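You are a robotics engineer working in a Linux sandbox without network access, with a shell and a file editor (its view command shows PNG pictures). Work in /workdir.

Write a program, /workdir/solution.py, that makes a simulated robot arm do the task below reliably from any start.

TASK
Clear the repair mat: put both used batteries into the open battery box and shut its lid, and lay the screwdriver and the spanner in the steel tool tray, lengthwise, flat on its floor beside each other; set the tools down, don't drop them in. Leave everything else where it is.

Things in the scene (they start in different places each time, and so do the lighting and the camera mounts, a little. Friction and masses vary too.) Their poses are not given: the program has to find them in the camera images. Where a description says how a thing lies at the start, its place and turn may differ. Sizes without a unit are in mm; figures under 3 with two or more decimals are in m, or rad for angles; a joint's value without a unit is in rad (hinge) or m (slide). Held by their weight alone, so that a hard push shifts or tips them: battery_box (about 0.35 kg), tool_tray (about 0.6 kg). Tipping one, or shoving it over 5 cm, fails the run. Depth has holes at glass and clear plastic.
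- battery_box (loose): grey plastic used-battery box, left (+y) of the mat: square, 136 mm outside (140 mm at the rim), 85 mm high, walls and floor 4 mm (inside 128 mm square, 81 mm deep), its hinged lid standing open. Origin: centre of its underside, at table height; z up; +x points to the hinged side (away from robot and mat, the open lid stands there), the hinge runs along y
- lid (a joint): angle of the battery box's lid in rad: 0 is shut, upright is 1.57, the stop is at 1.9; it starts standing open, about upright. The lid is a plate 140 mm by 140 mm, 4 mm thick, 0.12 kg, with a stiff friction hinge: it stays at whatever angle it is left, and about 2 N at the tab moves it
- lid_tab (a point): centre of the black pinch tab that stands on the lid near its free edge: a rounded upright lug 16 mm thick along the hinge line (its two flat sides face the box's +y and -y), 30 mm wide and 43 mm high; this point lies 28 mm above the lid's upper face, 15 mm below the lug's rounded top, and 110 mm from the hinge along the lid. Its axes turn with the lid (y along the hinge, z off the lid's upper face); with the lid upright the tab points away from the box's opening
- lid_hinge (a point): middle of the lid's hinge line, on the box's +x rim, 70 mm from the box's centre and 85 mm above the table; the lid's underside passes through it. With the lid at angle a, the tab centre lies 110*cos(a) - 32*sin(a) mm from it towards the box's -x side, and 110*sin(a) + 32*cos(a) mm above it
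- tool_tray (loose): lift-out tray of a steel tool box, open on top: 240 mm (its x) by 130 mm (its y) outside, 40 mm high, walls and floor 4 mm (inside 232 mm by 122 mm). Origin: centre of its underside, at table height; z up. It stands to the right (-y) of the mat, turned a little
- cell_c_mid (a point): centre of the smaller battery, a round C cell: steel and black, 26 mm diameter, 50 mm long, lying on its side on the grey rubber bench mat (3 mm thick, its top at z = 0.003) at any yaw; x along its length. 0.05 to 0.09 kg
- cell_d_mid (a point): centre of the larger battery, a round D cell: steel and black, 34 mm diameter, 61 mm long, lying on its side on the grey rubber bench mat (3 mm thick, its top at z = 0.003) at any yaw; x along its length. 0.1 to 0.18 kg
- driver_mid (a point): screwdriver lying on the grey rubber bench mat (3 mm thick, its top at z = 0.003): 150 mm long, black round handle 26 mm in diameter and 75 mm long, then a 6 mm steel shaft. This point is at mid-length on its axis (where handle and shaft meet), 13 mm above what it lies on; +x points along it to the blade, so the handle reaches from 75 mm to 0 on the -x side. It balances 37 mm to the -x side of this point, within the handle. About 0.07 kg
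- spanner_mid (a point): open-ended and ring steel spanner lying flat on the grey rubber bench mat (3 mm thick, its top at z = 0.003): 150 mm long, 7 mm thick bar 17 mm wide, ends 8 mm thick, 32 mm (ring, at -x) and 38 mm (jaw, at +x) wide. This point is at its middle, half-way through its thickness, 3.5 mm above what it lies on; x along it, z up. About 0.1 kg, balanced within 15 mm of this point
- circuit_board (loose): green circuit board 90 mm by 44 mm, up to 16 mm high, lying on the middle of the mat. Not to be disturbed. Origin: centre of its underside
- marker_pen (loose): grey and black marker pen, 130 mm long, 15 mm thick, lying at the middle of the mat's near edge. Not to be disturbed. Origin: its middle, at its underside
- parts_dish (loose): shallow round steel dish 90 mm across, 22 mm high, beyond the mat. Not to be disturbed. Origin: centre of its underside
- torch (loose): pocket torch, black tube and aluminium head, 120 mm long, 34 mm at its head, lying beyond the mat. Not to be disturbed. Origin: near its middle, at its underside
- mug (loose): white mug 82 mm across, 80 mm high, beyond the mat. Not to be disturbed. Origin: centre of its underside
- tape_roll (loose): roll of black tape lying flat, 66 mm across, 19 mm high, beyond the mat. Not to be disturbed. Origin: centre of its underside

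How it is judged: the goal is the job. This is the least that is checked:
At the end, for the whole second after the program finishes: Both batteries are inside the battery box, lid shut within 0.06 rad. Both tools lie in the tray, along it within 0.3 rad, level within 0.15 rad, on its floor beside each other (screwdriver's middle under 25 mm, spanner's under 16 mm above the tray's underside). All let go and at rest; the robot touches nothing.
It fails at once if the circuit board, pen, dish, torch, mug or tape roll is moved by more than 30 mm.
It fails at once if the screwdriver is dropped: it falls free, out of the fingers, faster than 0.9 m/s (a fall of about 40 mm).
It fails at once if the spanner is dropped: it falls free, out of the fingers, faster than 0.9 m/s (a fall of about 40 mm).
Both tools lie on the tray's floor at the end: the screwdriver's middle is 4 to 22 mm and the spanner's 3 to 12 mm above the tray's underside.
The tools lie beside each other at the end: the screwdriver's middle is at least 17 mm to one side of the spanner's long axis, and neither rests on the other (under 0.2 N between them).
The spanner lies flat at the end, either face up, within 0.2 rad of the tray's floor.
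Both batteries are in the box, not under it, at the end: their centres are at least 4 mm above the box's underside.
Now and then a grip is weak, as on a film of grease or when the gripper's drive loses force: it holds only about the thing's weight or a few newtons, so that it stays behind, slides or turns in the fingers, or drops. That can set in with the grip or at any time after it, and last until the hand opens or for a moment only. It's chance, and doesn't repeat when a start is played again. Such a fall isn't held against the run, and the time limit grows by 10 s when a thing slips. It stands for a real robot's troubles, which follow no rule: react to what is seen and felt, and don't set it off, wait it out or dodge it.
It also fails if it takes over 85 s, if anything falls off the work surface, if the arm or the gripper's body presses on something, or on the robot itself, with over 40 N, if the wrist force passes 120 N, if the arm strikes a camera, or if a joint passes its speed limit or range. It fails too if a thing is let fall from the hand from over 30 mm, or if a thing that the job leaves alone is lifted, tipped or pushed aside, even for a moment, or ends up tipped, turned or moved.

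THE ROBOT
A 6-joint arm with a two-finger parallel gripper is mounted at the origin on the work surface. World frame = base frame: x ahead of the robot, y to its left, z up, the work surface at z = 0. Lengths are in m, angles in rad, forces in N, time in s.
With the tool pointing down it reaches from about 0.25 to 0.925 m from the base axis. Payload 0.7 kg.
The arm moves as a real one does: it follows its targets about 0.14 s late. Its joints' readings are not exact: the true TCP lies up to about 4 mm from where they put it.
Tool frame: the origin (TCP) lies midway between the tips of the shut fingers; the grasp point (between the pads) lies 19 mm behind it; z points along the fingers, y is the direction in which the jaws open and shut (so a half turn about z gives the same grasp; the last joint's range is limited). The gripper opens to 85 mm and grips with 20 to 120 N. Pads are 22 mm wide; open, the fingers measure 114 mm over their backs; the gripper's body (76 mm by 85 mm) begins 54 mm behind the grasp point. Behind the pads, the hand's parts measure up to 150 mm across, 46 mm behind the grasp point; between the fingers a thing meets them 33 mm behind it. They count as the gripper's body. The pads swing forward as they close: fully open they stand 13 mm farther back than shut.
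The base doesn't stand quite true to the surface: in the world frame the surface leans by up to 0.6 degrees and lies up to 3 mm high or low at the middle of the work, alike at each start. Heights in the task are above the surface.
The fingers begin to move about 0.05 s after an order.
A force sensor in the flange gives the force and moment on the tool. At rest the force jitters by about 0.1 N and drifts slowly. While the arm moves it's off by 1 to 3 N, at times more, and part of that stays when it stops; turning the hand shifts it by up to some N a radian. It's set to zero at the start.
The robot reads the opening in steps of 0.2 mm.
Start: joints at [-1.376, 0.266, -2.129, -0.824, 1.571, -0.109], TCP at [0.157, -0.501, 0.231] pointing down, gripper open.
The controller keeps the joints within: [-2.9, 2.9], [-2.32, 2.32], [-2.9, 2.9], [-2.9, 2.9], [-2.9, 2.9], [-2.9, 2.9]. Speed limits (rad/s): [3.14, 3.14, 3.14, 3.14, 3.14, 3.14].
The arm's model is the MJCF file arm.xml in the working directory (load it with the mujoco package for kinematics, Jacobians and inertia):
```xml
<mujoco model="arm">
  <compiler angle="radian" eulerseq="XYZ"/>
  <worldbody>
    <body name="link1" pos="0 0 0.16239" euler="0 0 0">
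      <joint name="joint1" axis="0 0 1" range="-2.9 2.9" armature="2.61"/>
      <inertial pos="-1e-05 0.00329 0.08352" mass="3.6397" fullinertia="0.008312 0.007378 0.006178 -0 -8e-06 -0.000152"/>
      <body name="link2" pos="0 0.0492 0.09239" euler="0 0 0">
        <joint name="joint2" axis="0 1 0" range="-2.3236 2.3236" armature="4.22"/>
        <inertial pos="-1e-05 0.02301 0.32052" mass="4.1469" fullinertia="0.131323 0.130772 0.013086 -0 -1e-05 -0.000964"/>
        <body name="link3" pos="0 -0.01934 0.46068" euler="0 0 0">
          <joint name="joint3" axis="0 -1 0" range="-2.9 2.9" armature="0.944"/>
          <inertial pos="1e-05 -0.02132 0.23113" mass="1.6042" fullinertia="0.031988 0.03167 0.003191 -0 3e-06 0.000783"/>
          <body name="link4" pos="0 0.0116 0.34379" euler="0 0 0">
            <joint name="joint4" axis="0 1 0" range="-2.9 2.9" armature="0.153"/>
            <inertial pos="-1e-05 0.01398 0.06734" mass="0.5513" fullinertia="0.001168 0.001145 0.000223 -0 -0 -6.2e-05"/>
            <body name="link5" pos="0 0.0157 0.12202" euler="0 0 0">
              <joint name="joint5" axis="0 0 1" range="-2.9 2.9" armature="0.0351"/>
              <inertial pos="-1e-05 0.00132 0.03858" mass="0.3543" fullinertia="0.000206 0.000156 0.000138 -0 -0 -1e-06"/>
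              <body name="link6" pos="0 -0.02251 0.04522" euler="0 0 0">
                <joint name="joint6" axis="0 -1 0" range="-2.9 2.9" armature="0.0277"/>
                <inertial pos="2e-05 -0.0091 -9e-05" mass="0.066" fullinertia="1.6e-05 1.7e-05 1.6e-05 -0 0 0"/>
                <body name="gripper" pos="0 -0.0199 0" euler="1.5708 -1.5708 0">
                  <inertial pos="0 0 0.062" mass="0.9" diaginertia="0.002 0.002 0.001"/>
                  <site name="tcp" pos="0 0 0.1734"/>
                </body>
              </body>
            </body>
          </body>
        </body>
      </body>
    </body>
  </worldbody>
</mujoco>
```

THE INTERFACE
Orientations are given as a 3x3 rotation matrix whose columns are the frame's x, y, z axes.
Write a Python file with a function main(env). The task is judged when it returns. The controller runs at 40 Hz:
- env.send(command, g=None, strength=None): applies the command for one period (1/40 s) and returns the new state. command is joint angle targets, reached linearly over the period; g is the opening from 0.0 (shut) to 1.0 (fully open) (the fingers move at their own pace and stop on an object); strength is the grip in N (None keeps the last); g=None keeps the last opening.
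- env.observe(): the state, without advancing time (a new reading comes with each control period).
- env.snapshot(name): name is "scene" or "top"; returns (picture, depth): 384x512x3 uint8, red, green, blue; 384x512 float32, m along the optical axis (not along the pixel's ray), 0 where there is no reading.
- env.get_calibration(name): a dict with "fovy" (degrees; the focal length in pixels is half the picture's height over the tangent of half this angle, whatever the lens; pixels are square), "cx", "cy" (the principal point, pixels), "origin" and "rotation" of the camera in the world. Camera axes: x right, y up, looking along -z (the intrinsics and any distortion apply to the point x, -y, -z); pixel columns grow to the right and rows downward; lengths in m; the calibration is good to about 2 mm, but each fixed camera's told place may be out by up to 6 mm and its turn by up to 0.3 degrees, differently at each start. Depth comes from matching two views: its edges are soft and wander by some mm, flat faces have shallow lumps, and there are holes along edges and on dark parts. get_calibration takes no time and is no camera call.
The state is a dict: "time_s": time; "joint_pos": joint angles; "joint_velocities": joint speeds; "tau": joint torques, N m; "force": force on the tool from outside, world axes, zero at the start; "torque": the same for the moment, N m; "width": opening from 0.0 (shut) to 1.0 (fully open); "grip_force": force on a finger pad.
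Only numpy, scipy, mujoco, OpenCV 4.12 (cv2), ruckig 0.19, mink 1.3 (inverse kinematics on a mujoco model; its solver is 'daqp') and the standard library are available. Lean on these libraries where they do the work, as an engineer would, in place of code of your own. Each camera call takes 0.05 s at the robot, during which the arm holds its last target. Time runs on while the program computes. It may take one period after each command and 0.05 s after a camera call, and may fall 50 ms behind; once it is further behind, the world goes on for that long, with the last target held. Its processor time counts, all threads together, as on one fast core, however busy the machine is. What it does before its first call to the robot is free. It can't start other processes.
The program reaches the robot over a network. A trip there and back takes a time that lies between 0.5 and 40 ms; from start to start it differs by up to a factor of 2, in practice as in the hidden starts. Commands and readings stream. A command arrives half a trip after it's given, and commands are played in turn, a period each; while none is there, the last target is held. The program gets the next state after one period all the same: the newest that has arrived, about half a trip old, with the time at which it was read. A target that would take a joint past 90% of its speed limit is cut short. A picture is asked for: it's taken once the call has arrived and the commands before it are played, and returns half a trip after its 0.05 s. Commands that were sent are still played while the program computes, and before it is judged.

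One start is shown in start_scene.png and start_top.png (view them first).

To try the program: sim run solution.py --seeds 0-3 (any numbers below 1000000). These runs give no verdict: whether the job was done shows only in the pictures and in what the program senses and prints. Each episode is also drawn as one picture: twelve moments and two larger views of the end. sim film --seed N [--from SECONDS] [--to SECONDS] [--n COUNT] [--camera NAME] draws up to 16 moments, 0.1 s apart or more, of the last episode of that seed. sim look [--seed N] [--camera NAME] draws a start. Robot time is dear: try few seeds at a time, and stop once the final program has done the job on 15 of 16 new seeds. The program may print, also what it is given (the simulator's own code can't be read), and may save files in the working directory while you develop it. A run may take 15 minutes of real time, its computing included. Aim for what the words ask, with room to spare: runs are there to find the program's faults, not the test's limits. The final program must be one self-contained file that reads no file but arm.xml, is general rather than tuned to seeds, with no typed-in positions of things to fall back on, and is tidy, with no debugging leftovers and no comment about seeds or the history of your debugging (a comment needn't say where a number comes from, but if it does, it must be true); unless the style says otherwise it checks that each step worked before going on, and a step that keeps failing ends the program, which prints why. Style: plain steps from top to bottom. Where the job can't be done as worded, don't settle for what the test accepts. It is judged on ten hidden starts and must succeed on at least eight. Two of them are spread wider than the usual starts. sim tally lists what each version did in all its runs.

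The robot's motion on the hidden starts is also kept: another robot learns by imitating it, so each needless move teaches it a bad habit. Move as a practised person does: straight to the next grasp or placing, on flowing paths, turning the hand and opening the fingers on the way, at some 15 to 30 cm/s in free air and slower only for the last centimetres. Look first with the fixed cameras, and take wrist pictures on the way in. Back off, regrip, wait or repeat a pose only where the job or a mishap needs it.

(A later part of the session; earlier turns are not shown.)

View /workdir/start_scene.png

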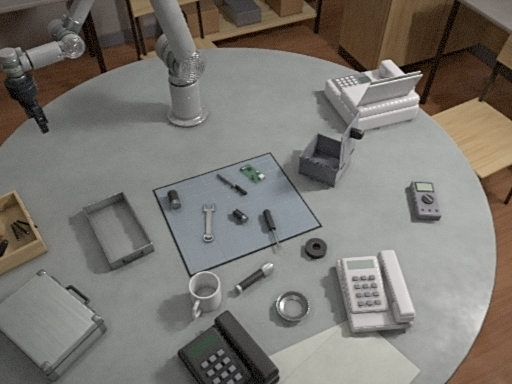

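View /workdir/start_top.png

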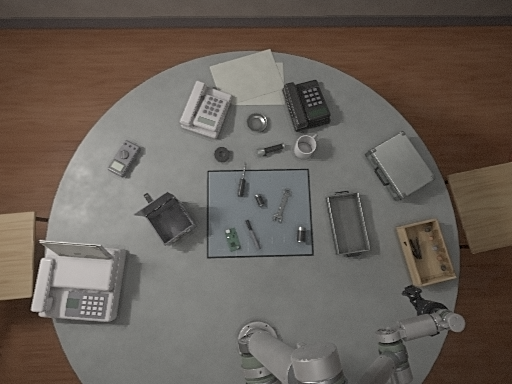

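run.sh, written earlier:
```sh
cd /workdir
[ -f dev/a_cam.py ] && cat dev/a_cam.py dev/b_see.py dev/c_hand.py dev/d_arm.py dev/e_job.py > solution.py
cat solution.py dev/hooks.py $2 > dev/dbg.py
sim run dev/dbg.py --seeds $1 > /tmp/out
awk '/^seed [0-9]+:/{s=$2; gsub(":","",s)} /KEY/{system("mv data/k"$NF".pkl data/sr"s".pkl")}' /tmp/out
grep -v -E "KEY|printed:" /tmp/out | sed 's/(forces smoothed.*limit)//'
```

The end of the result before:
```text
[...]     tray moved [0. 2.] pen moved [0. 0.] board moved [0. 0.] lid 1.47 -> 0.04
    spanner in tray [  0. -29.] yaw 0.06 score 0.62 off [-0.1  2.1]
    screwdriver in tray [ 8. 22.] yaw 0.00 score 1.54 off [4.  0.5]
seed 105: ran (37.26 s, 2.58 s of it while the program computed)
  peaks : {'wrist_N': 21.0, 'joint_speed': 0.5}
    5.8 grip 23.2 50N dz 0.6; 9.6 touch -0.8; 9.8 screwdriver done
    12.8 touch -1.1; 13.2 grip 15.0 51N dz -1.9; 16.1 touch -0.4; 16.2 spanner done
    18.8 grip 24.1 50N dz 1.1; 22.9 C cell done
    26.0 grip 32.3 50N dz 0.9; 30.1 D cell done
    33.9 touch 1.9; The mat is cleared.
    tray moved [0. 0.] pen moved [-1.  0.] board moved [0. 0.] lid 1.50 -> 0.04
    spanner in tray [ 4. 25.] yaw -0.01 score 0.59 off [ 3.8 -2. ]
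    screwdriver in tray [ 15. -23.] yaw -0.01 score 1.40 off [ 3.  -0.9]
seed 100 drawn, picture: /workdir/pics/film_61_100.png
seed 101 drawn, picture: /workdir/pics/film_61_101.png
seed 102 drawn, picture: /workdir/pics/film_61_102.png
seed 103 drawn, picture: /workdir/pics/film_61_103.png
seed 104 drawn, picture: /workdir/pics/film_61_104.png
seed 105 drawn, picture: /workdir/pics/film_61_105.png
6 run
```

```bash
cd /workdir; PYTHONPATH=dev python - <<'E'
from ed import *
rep("[-0.001, 0.001, 0.002]","[-0.001, 0.002, 0.002]")
rep("2)\n\n# ---------------------------------------------------------------- the hand","2)\n\n\n# ---------------------------------------------------------------- the hand")
rep("        self.poses, self.propped, self.lid = {}, {}, None\n","        self.poses, self.lid = {}, None\n        self.propped = {}                         # how far each thing is held off the floor by something under it\n")
rep('''GRASPS = {"spanner": (0.017, 0.0025), "screwdriver": (0.026, 0.003), "C cell"''','''GRASPS = {"spanner": (0.017, 0.0025), "screwdriver": (0.026, 0.003),\n          "C cell"''')
save()
E
awk 'length>120' solution.py
sim run dev/cap.py --seeds 24-53 | grep -E "^seed [0-9]+:|KEY" | paste - - | awk '{gsub(":","",$2); print $2, $NF}' | while read s k; do mv data/k$k.pkl data/s$s.pkl; done
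sed -i 's/range(24)/range(24,54)/; s/rows\[k:k+6\]) for k in range(0,24,6)/rows[k:k+10]) for k in range(0,30,10)/; s/round(sc.lid,2),/round(sc.lid,2),sc.poses["tray"],sc.mat[:2]*1000,/' dev/t3.py; OMP_NUM_THREADS=1 python dev/t3.py
```

View /workdir/pics/a.png

```text
        rings += [lattice(np.arange(-a, a, 0.004), [-b, b], heights), lattice([-a, a], np.arange(-b, b, 0.004), heights)]
24 1.38 0.008 [0.34 0.4  0.53] 1.39 [ 0.49 -0.43  2.86] [509.88 -18.55] [5.88 6.   6.   6.  ]
25 1.36 0.009 [0.38 0.38 0.45] 1.37 [ 0.44 -0.4   0.2 ] [509.06 -20.56] [5.88 6.   6.   6.  ]
26 1.34 0.009 [0.49 0.33 0.65] 1.53 [ 0.45 -0.38  2.91] [509.77 -18.68] [5.88 6.   6.   6.  ]
27 1.37 0.009 [0.41 0.37 0.43] 1.4 [ 0.53 -0.36  2.93] [511.79 -19.12] [5.88 6.   6.   6.  ]
28 1.43 0.008 [0.4  0.34 0.28] 1.63 [ 0.52 -0.38  0.32] [510.87 -17.84] [5.88 6.   6.   6.  ]
29 1.35 0.009 [0.42 0.31 0.39] 1.35 [ 0.5  -0.38  3.05] [510.46 -19.77] [5.88 6.   6.   6.  ]
30 1.35 0.008 [0.39 0.36 0.57] 1.59 [ 0.54 -0.36  2.88] [509.48 -19.69] [5.88 6.   6.   6.  ]
31 1.33 0.008 [0.49 0.41 0.51] 1.42 [ 0.44 -0.47  2.93] [511.79 -19.57] [5.88 6.   6.   6.  ]
32 1.37 0.012 [0.36 0.35 0.43] 1.43 [ 0.4  -0.42  0.12] [511.27 -19.46] [5.88 6.   6.   6.  ]
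33 1.35 0.009 [0.37 0.32 0.39] 1.43 [ 0.37 -0.37  0.03] [511.6 -20.3] [5.88 6.   6.   6.  ]
34 1.39 0.009 [0.43 0.35 0.6 ] 1.59 [ 0.39 -0.37  0.28] [511.17 -18.65] [5.88 6.   6.   6.  ]
35 1.34 0.009 [0.4  0.35 0.76] 1.45 [ 0.41 -0.45  0.29] [511.39 -19.43] [5.88 6.   6.   6.  ]
36 1.43 0.009 [0.48 0.39 0.47] 1.46 [ 0.59 -0.37  0.26] [510.46 -19.87] [5.88 6.   6.   6.  ]
37 1.39 0.008 [0.36 0.31 0.63] 1.55 [ 0.43 -0.46  2.84] [511.87 -19.43] [5.88 6.   6.   6.  ]
38 1.44 0.008 [0.4  0.39 0.6 ] 1.37 [ 0.58 -0.42  0.  ] [510.42 -20.79] [5.88 6.   6.   6.  ]
39 1.37 0.008 [0.34 0.33 0.43] 1.45 [ 0.54 -0.37  2.95] [511.27 -19.26] [5.88 6.   6.   6.  ]
40 1.35 0.009 [0.41 0.33 0.29] 1.37 [ 0.49 -0.43  3.03] [510.43 -18.95] [5.88 6.   6.   6.  ]
41 1.39 0.009 [0.51 0.35 0.7 ] 1.45 [ 0.43 -0.4   0.08] [510.7  -19.29] [5.88 6.   6.   6.  ]
42 1.35 0.009 [0.44 0.34 0.63] 1.41 [ 0.47 -0.44  0.2 ] [511.51 -20.63] [5.88 5.37 6.   5.94]
43 1.36 0.009 [0.47 0.37 0.71] 1.43 [ 0.53 -0.42  2.97] [511.81 -18.59] [5.88 6.   6.   6.  ]
44 1.44 0.009 [0.43 0.43 0.41] 1.56 [ 0.36 -0.34  0.16] [511.43 -18.7 ] [5.88 6.   6.   6.  ]
45 1.44 0.009 [0.38 0.32 0.69] 1.44 [ 0.42 -0.37  0.07] [512.09 -19.31] [5.88 6.   6.   6.  ]
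46 1.68 0.023 [0.47 0.36 0.6 ] 1.5 [ 0.53 -0.37  0.19] [511.13 -20.38] [3.06 6.   6.   6.  ]
47 1.44 0.009 [0.43 0.36 0.31] 1.63 [ 0.58 -0.4   0.25] [511.54 -18.62] [5.88 6.   6.   6.  ]
48 1.44 0.010 [0.33 0.39 0.63] 1.45 [ 0.5  -0.44  0.02] [510.62 -20.54] [5.88 6.   6.   6.  ]
49 1.52 0.009 [0.3  0.34 0.74] 1.49 [ 0.49 -0.36  3.09] [510.71 -20.42] [5.88 6.   6.   6.  ]
50 1.50 0.010 [0.43 0.32 0.78] 1.56 [ 0.49 -0.46  0.04] [510.45 -19.46] [5.88 6.   6.   6.  ]
51 1.57 0.009 [0.43 0.38 0.38] 1.34 [ 0.51 -0.46  0.16] [510.66 -20.77] [5.88 6.   6.   6.  ]
52 1.56 0.010 [0.43 0.4  0.26] 1.5 [ 0.52 -0.43  2.8 ] [510.25 -19.56] [5.88 6.   6.   6.  ]
53 1.56 0.009 [0.29 0.3  0.76] 1.52 [ 0.48 -0.4   0.13] [510.99 -17.7 ] [5.88 6.   6.   6.  ]
tray 0.6186603 0.9715355
box 0.4672408 0.7053212
D cell 2.2688882 2.4885442
screwdriver 1.32995 1.5468795
C cell 2.2359705 2.4915507
pen 1.1671321 1.4396366
spanner 0.51888436 0.7702064
board 0.62726355 0.9312545
```

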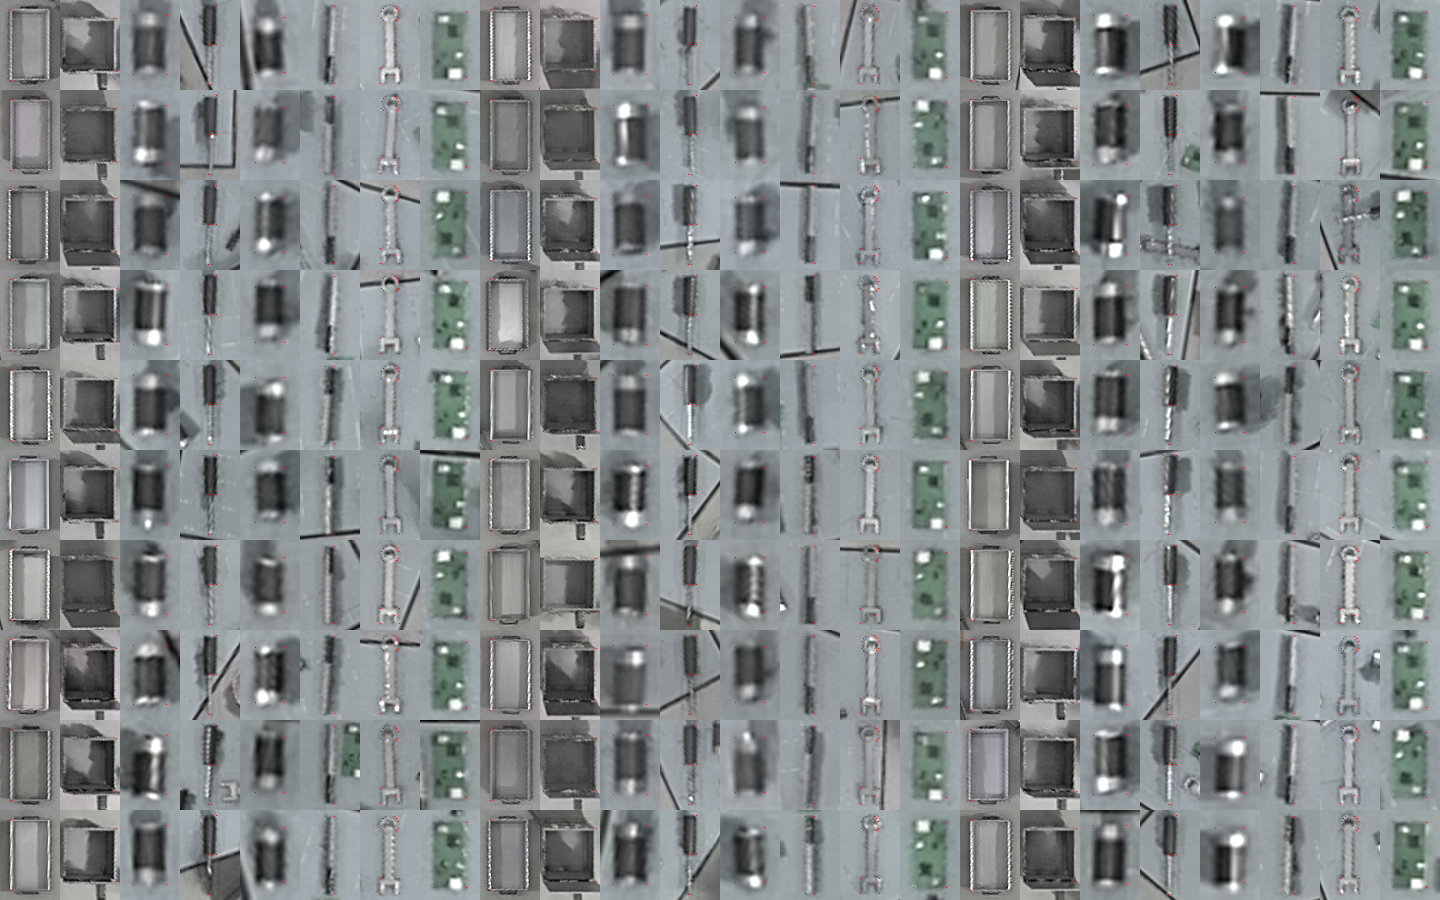

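```bash
cd /workdir; PYTHONPATH=dev python - <<'E'
from ed import *
rep("[-b, b], heights), lattice(","[-b, b], heights),\n                  lattice(")
save()
E
for s in 53 49 46; do bash dev/run.sh $s; done; python - <<'E'
import pickle,numpy as np
for s in (53,49,46):
    L=pickle.load(open('/workdir/data/sr%d.pkl'%s,'rb'))['log']; print(L[:,18:].min(0).round(2),L[:,18:].max(0).round(2))
E
sim tally | tail -4
```

```text
seed 53: ran (37.23 s, 2.48 s of it while the program computed)
  peaks : {'wrist_N': 23.86, 'joint_speed': 0.47}
    5.2 grip 23.2 50N dz 0.7; 8.0 touch 0.8; 8.1 screwdriver done
    11.3 touch -0.2; 11.7 grip 15.0 51N dz -1.7; 15.1 touch 1.0; 15.2 spanner done
    18.5 grip 24.1 50N dz 0.9; 21.8 C cell done
    25.2 grip 32.3 51N dz 0.8; 29.9 D cell done
    33.8 touch 0.9; The mat is cleared.
    tray moved [0. 0.] pen moved [0. 1.] board moved [0. 0.] lid 1.52 -> 0.06
    spanner in tray [-1. 29.] yaw 0.00 score 0.60 off [-1.4  2.2]
    screwdriver in tray [ 15. -24.] yaw -0.05 score 1.45 off [ 2.8 -1.3]
seed 53 drawn, picture: /workdir/pics/film_92_53.png
1 run
seed 49: ran (38.76 s, 2.44 s of it while the program computed)
  peaks : {'wrist_N': 29.07, 'joint_speed': 0.48}
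    5.8 grip 22.9 50N dz 0.7; 9.1 touch 0.4; 9.3 screwdriver done
    12.5 touch -0.8; 13.0 grip 15.0 50N dz -1.4; 16.4 touch 0.3; 16.6 spanner done
    18.9 grip 24.1 51N dz 1.0; 22.9 C cell done
    26.6 grip 32.3 51N dz 0.7; 31.5 D cell done
    35.4 touch 0.7; The mat is cleared.
    tray moved [0. 2.] pen moved [0. 4.] board moved [-3. -1.] lid 1.49 -> 0.03
    spanner in tray [ -5. -25.] yaw 0.01 score 0.68 off [ 4.5 -2. ]
    screwdriver in tray [10. 21.] yaw -0.03 score 1.44 off [2.6 1.8]
seed 49 drawn, picture: /workdir/pics/film_93_49.png
1 run
seed 46: ran (34.97 s, 2.79 s of it while the program computed)
  peaks : {'wrist_N': 20.14, 'joint_speed': 0.63}
    5.7 grip 23.2 50N dz 0.7; 8.8 touch 0.0; 9.0 screwdriver done
    11.8 touch 0.3; 12.2 grip 15.0 52N dz -1.7; 15.2 touch -0.1; 15.4 spanner done
    17.8 grip 24.1 50N dz 1.2; 21.7 C cell done
    24.4 grip 32.5 48N dz 1.0; 27.6 D cell done
    31.5 touch 0.8; The mat is cleared.
    tray moved [0. 0.] pen moved [0. 1.] board moved [0. 0.] lid 1.50 -> 0.06
    spanner in tray [ 1. 25.] yaw 0.05 score 0.60 off [ 1.1 -1.5]
    screwdriver in tray [ 14. -24.] yaw 0.00 score 1.45 off [ 1.7 -1.2]
seed 46 drawn, picture: /workdir/pics/film_94_46.png
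1 run
[-1.38  0.03 -2.81 -2.6   1.21 -2.12] [ 0.82  1.2  -1.96 -0.77  1.62  2.25]
[-1.38  0.1  -2.72 -2.39  1.18 -1.69] [ 0.87  1.11 -1.9  -0.75  1.58  1.16]
[-1.38  0.24 -2.48 -1.94  1.2  -1.41] [ 0.67  1.03 -1.66 -0.6   1.98  0.73]
version 11, dev/dbg.py: 1 runs, on seeds 11; peak wrist force 21 N, highest fall 65 mm, largest shift of a thing to be left alone 0 mm
version 12, dev/dbg.py: 6 runs, on seeds 100-105; peak wrist force 31 N, highest fall 3 mm, largest shift of a thing to be left alone 0 mm
version 13, dev/dbg.py: 3 runs, on seeds 46,49,53; peak wrist force 29 N, highest fall 2 mm, largest shift of a thing to be left alone 0 mm
The program as it stands hasn't run.
```

```bash
cd /workdir; cat > dev/ends.py <<'E'
import cv2,sys,re,numpy as np
r=[]
for s,f in re.findall(r'seed (\d+) drawn, picture: (\S+)',open(sys.argv[1]).read()):
    im=cv2.resize(cv2.imread(f)[675:][110:400,650:1090],None,fx=1.4,fy=1.4,interpolation=cv2.INTER_CUBIC); cv2.putText(im,s,(5,25),0,.8,(0,0,255),2); r.append(im)
r+=[0*r[0]]*(9-len(r)); cv2.imwrite(sys.argv[2],np.vstack([np.hstack(r[i:i+3]) for i in (0,3,6)]))
E
sim run solution.py --seeds 200-207 | tee /tmp/f1 | grep -v -E "drawn|printed:" | sed 's/(forces smoothed.*limit)//'; python dev/ends.py /tmp/f1 pics/a.png
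```

View /workdir/pics/a.png

```text
seed 200: ran (36.62 s, 1.89 s of it while the program computed)
  peaks : {'wrist_N': 31.44, 'joint_speed': 0.61}
    The mat is cleared.
seed 201: ran (37.36 s, 1.94 s of it while the program computed)
  peaks : {'wrist_N': 19.21, 'joint_speed': 0.52}
    The mat is cleared.
seed 202: ran (33.67 s, 1.96 s of it while the program computed)
  peaks : {'wrist_N': 28.46, 'joint_speed': 0.52}
    The mat is cleared.
seed 203: ran (37.05 s, 2.08 s of it while the program computed)
  peaks : {'wrist_N': 23.42, 'joint_speed': 0.47}
    The mat is cleared.
seed 204: ran (37.31 s, 1.94 s of it while the program computed)
  peaks : {'wrist_N': 22.63, 'joint_speed': 0.62}
    The mat is cleared.
seed 205: ran (36.02 s, 1.93 s of it while the program computed)
  peaks : {'wrist_N': 22.67, 'joint_speed': 0.48}
    The mat is cleared.
seed 206: ran (43.18 s, 2.92 s of it while the program computed)
  peaks : {'wrist_N': 21.31, 'joint_speed': 0.62}
    C cell: it slipped out of the fingers
    The mat is cleared.
seed 207: ran (34.33 s, 2.01 s of it while the program computed)
  peaks : {'wrist_N': 16.42, 'joint_speed': 0.63}
    The mat is cleared.
8 run
```

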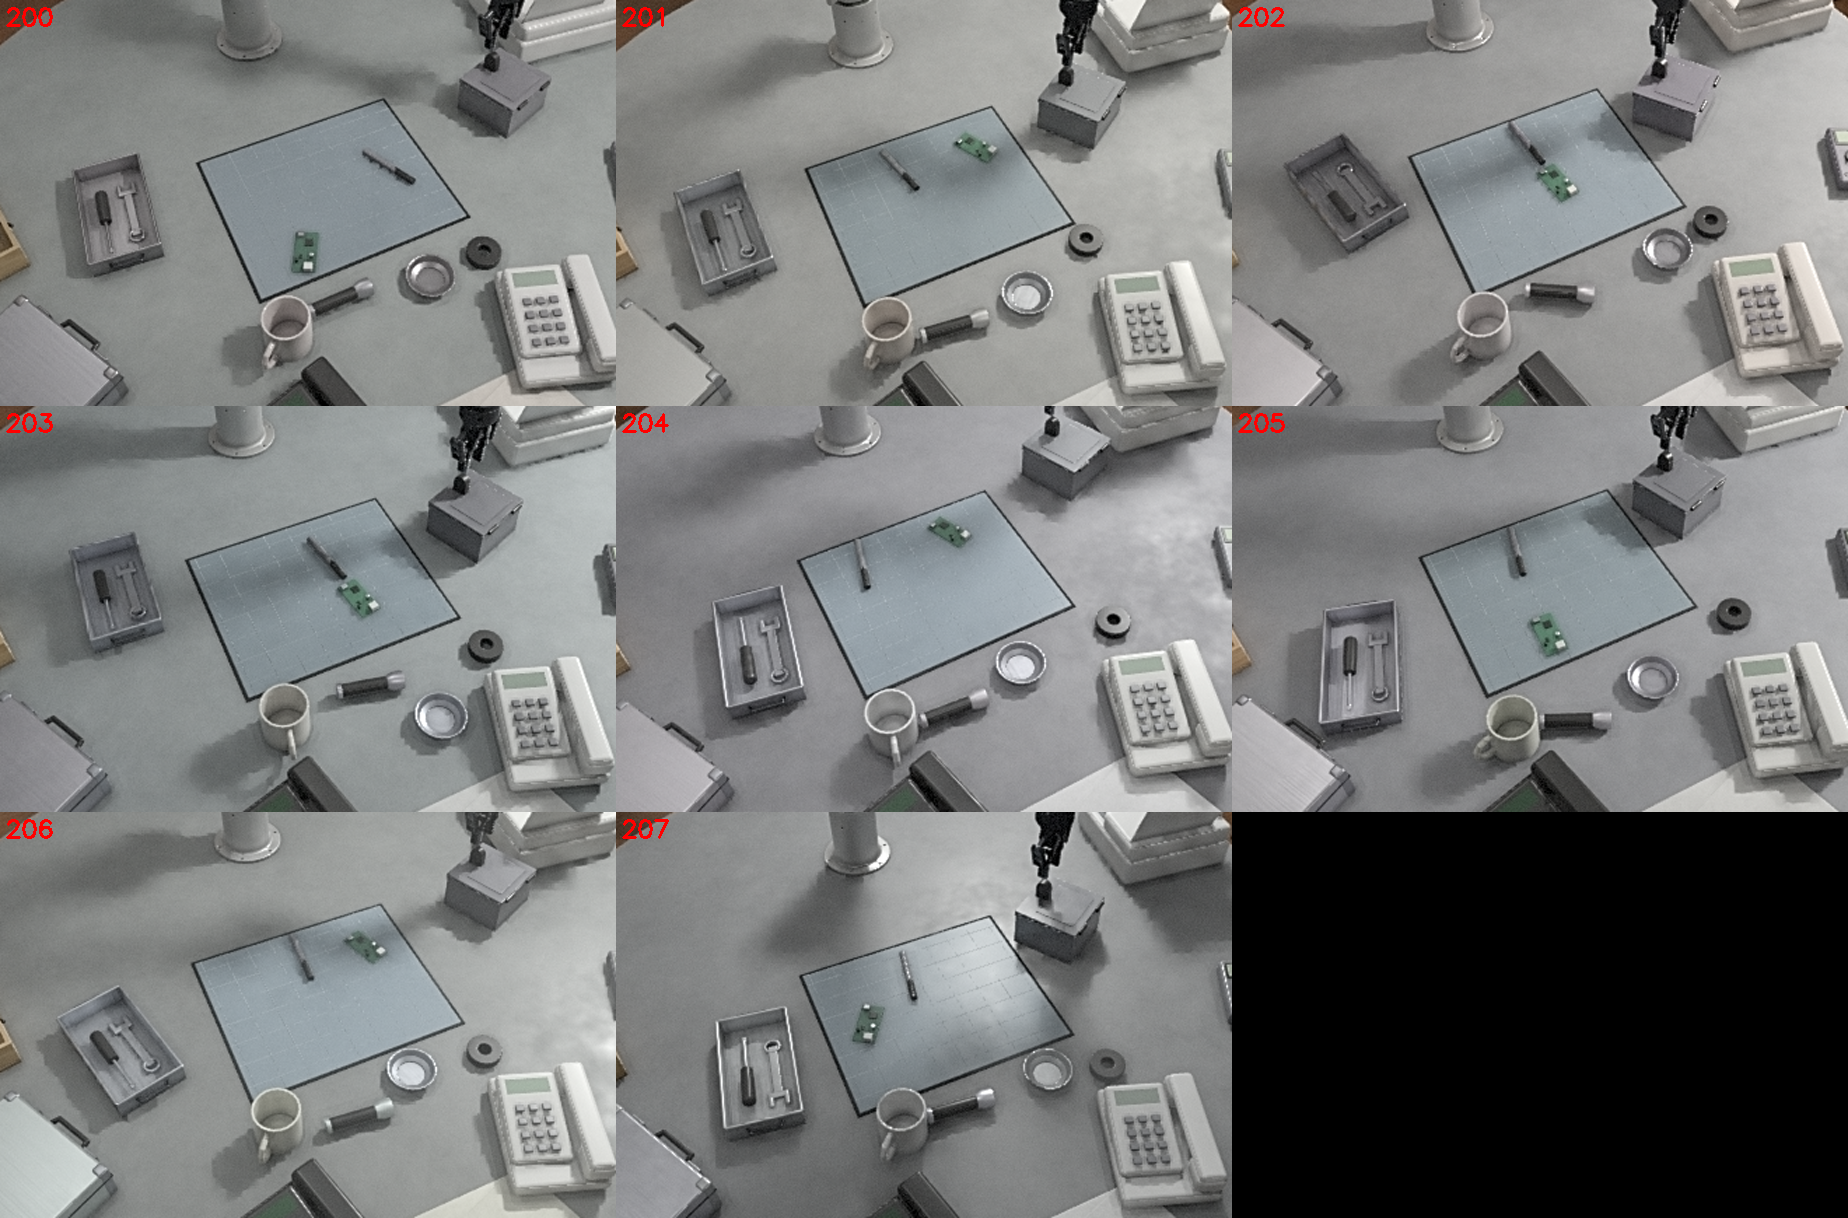

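```bash
cd /workdir; sim run solution.py --seeds 208-215 | tee /tmp/f2 | grep -v -E "drawn|printed:" | sed 's/(forces smoothed.*limit)//'; python dev/ends.py /tmp/f2 pics/b.png; sim tally; wc -l solution.py
```

View /workdir/pics/b.png

```text
seed 208: ran (37.8 s, 2.07 s of it while the program computed)
  peaks : {'wrist_N': 22.72, 'joint_speed': 0.48}
    The mat is cleared.
seed 209: ran (36.34 s, 1.93 s of it while the program computed)
  peaks : {'wrist_N': 26.52, 'joint_speed': 0.5}
    The mat is cleared.
seed 210: ran (36.53 s, 2.13 s of it while the program computed)
  peaks : {'wrist_N': 27.9, 'joint_speed': 0.62}
    The mat is cleared.
seed 211: ran (36.93 s, 2.0 s of it while the program computed)
  peaks : {'wrist_N': 22.79, 'joint_speed': 0.63}
    The mat is cleared.
seed 212: ran (36.33 s, 1.9 s of it while the program computed)
  peaks : {'wrist_N': 19.71, 'joint_speed': 0.47}
    The mat is cleared.
seed 213: ran (37.76 s, 1.88 s of it while the program computed)
  peaks : {'wrist_N': 23.62, 'joint_speed': 0.52}
    The mat is cleared.
seed 214: ran (35.23 s, 1.87 s of it while the program computed)
  peaks : {'wrist_N': 30.51, 'joint_speed': 0.62}
    The mat is cleared.
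seed 215: ran (35.78 s, 1.77 s of it while the program computed)
  peaks : {'wrist_N': 30.07, 'joint_speed': 0.5}
    The mat is cleared.
8 run
versions 1-2: 54 runs
version 3, dev/probe.py: 3 runs, on seeds 0-2; peak wrist force 37 N, highest fall 0 mm, largest shift of a thing to be left alone 0 mm
version 4, dev/dbg.py: 2 runs, on seeds 0-1; peak wrist force 33 N, highest fall 0 mm, largest shift of a thing to be left alone 0 mm
version 5, dev/dbg.py: 3 runs, on seeds 4-6; peak wrist force 32 N, highest fall 3 mm, largest shift of a thing to be left alone 0 mm
version 6, dev/dbg.py: 6 runs, on seeds 17-22; peak wrist force 35 N, highest fall 2 mm, largest shift of a thing to be left alone 0 mm
version 7, dev/dbg.py: 6 runs, on seeds 7-12; peak wrist force 30 N, highest fall 81 mm, largest shift of a thing to be left alone 1 mm
version 8, dev/dbg.py: 6 runs, on seeds 11-16; peak wrist force 28 N, highest fall 87 mm, largest shift of a thing to be left alone 1 mm
version 9, dev/dbg.py: 3 runs, on seeds 11-13; peak wrist force 40 N, highest fall 682 mm, largest shift of a thing to be left alone 0 mm
version 10, dev/dbg.py: 1 runs, on seeds 11; peak wrist force 7 N, highest fall 63 mm, largest shift of a thing to be left alone 0 mm
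version 11, dev/dbg.py: 1 runs, on seeds 11; peak wrist force 21 N, highest fall 65 mm, largest shift of a thing to be left alone 0 mm
version 12, dev/dbg.py: 6 runs, on seeds 100-105; peak wrist force 31 N, highest fall 3 mm, largest shift of a thing to be left alone 0 mm
version 13, dev/dbg.py: 3 runs, on seeds 46,49,53; peak wrist force 29 N, highest fall 2 mm, largest shift of a thing to be left alone 0 mm
version 14, solution.py as it stands: 16 runs, on seeds 200-215; peak wrist force 31 N, highest fall 3 mm, largest shift of a thing to be left alone 0 mm
1085 solution.py
```

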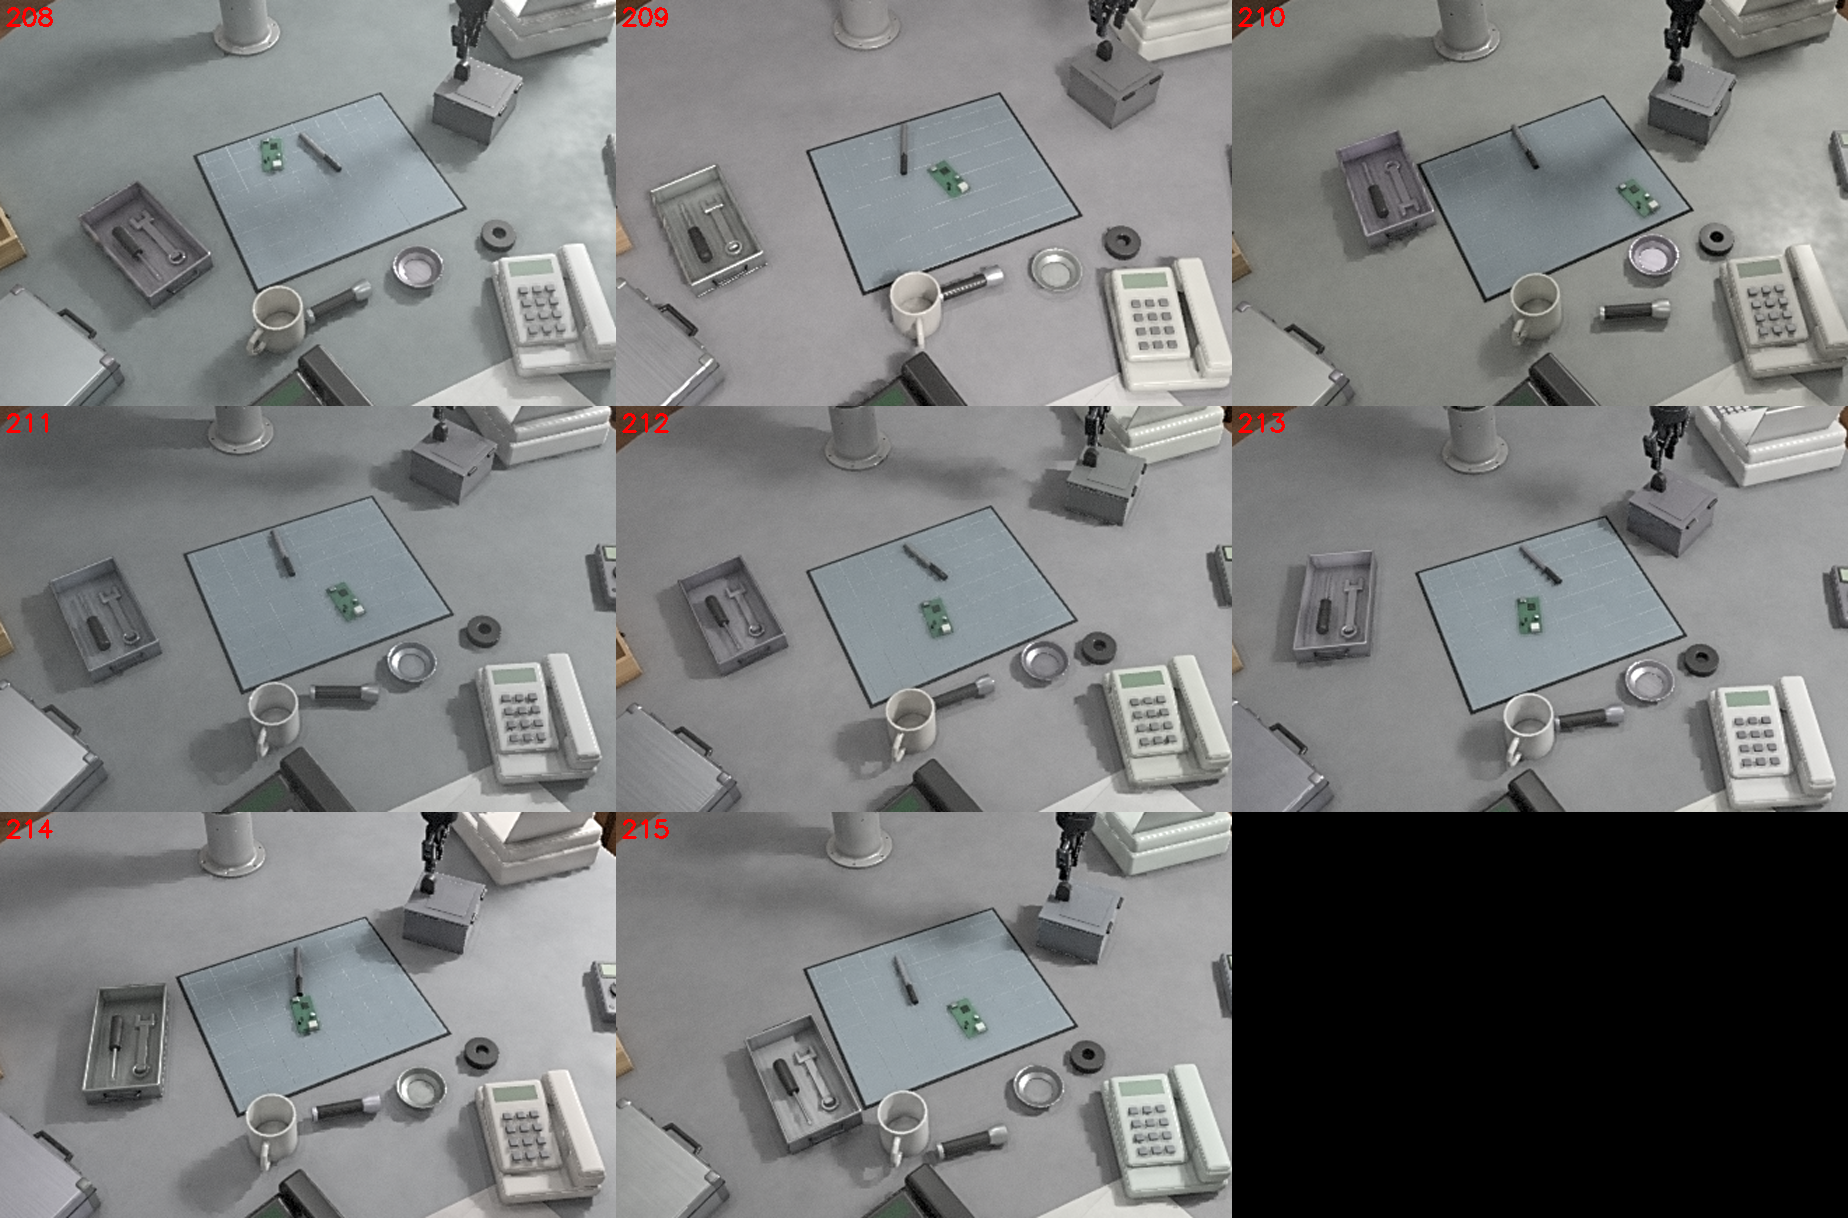

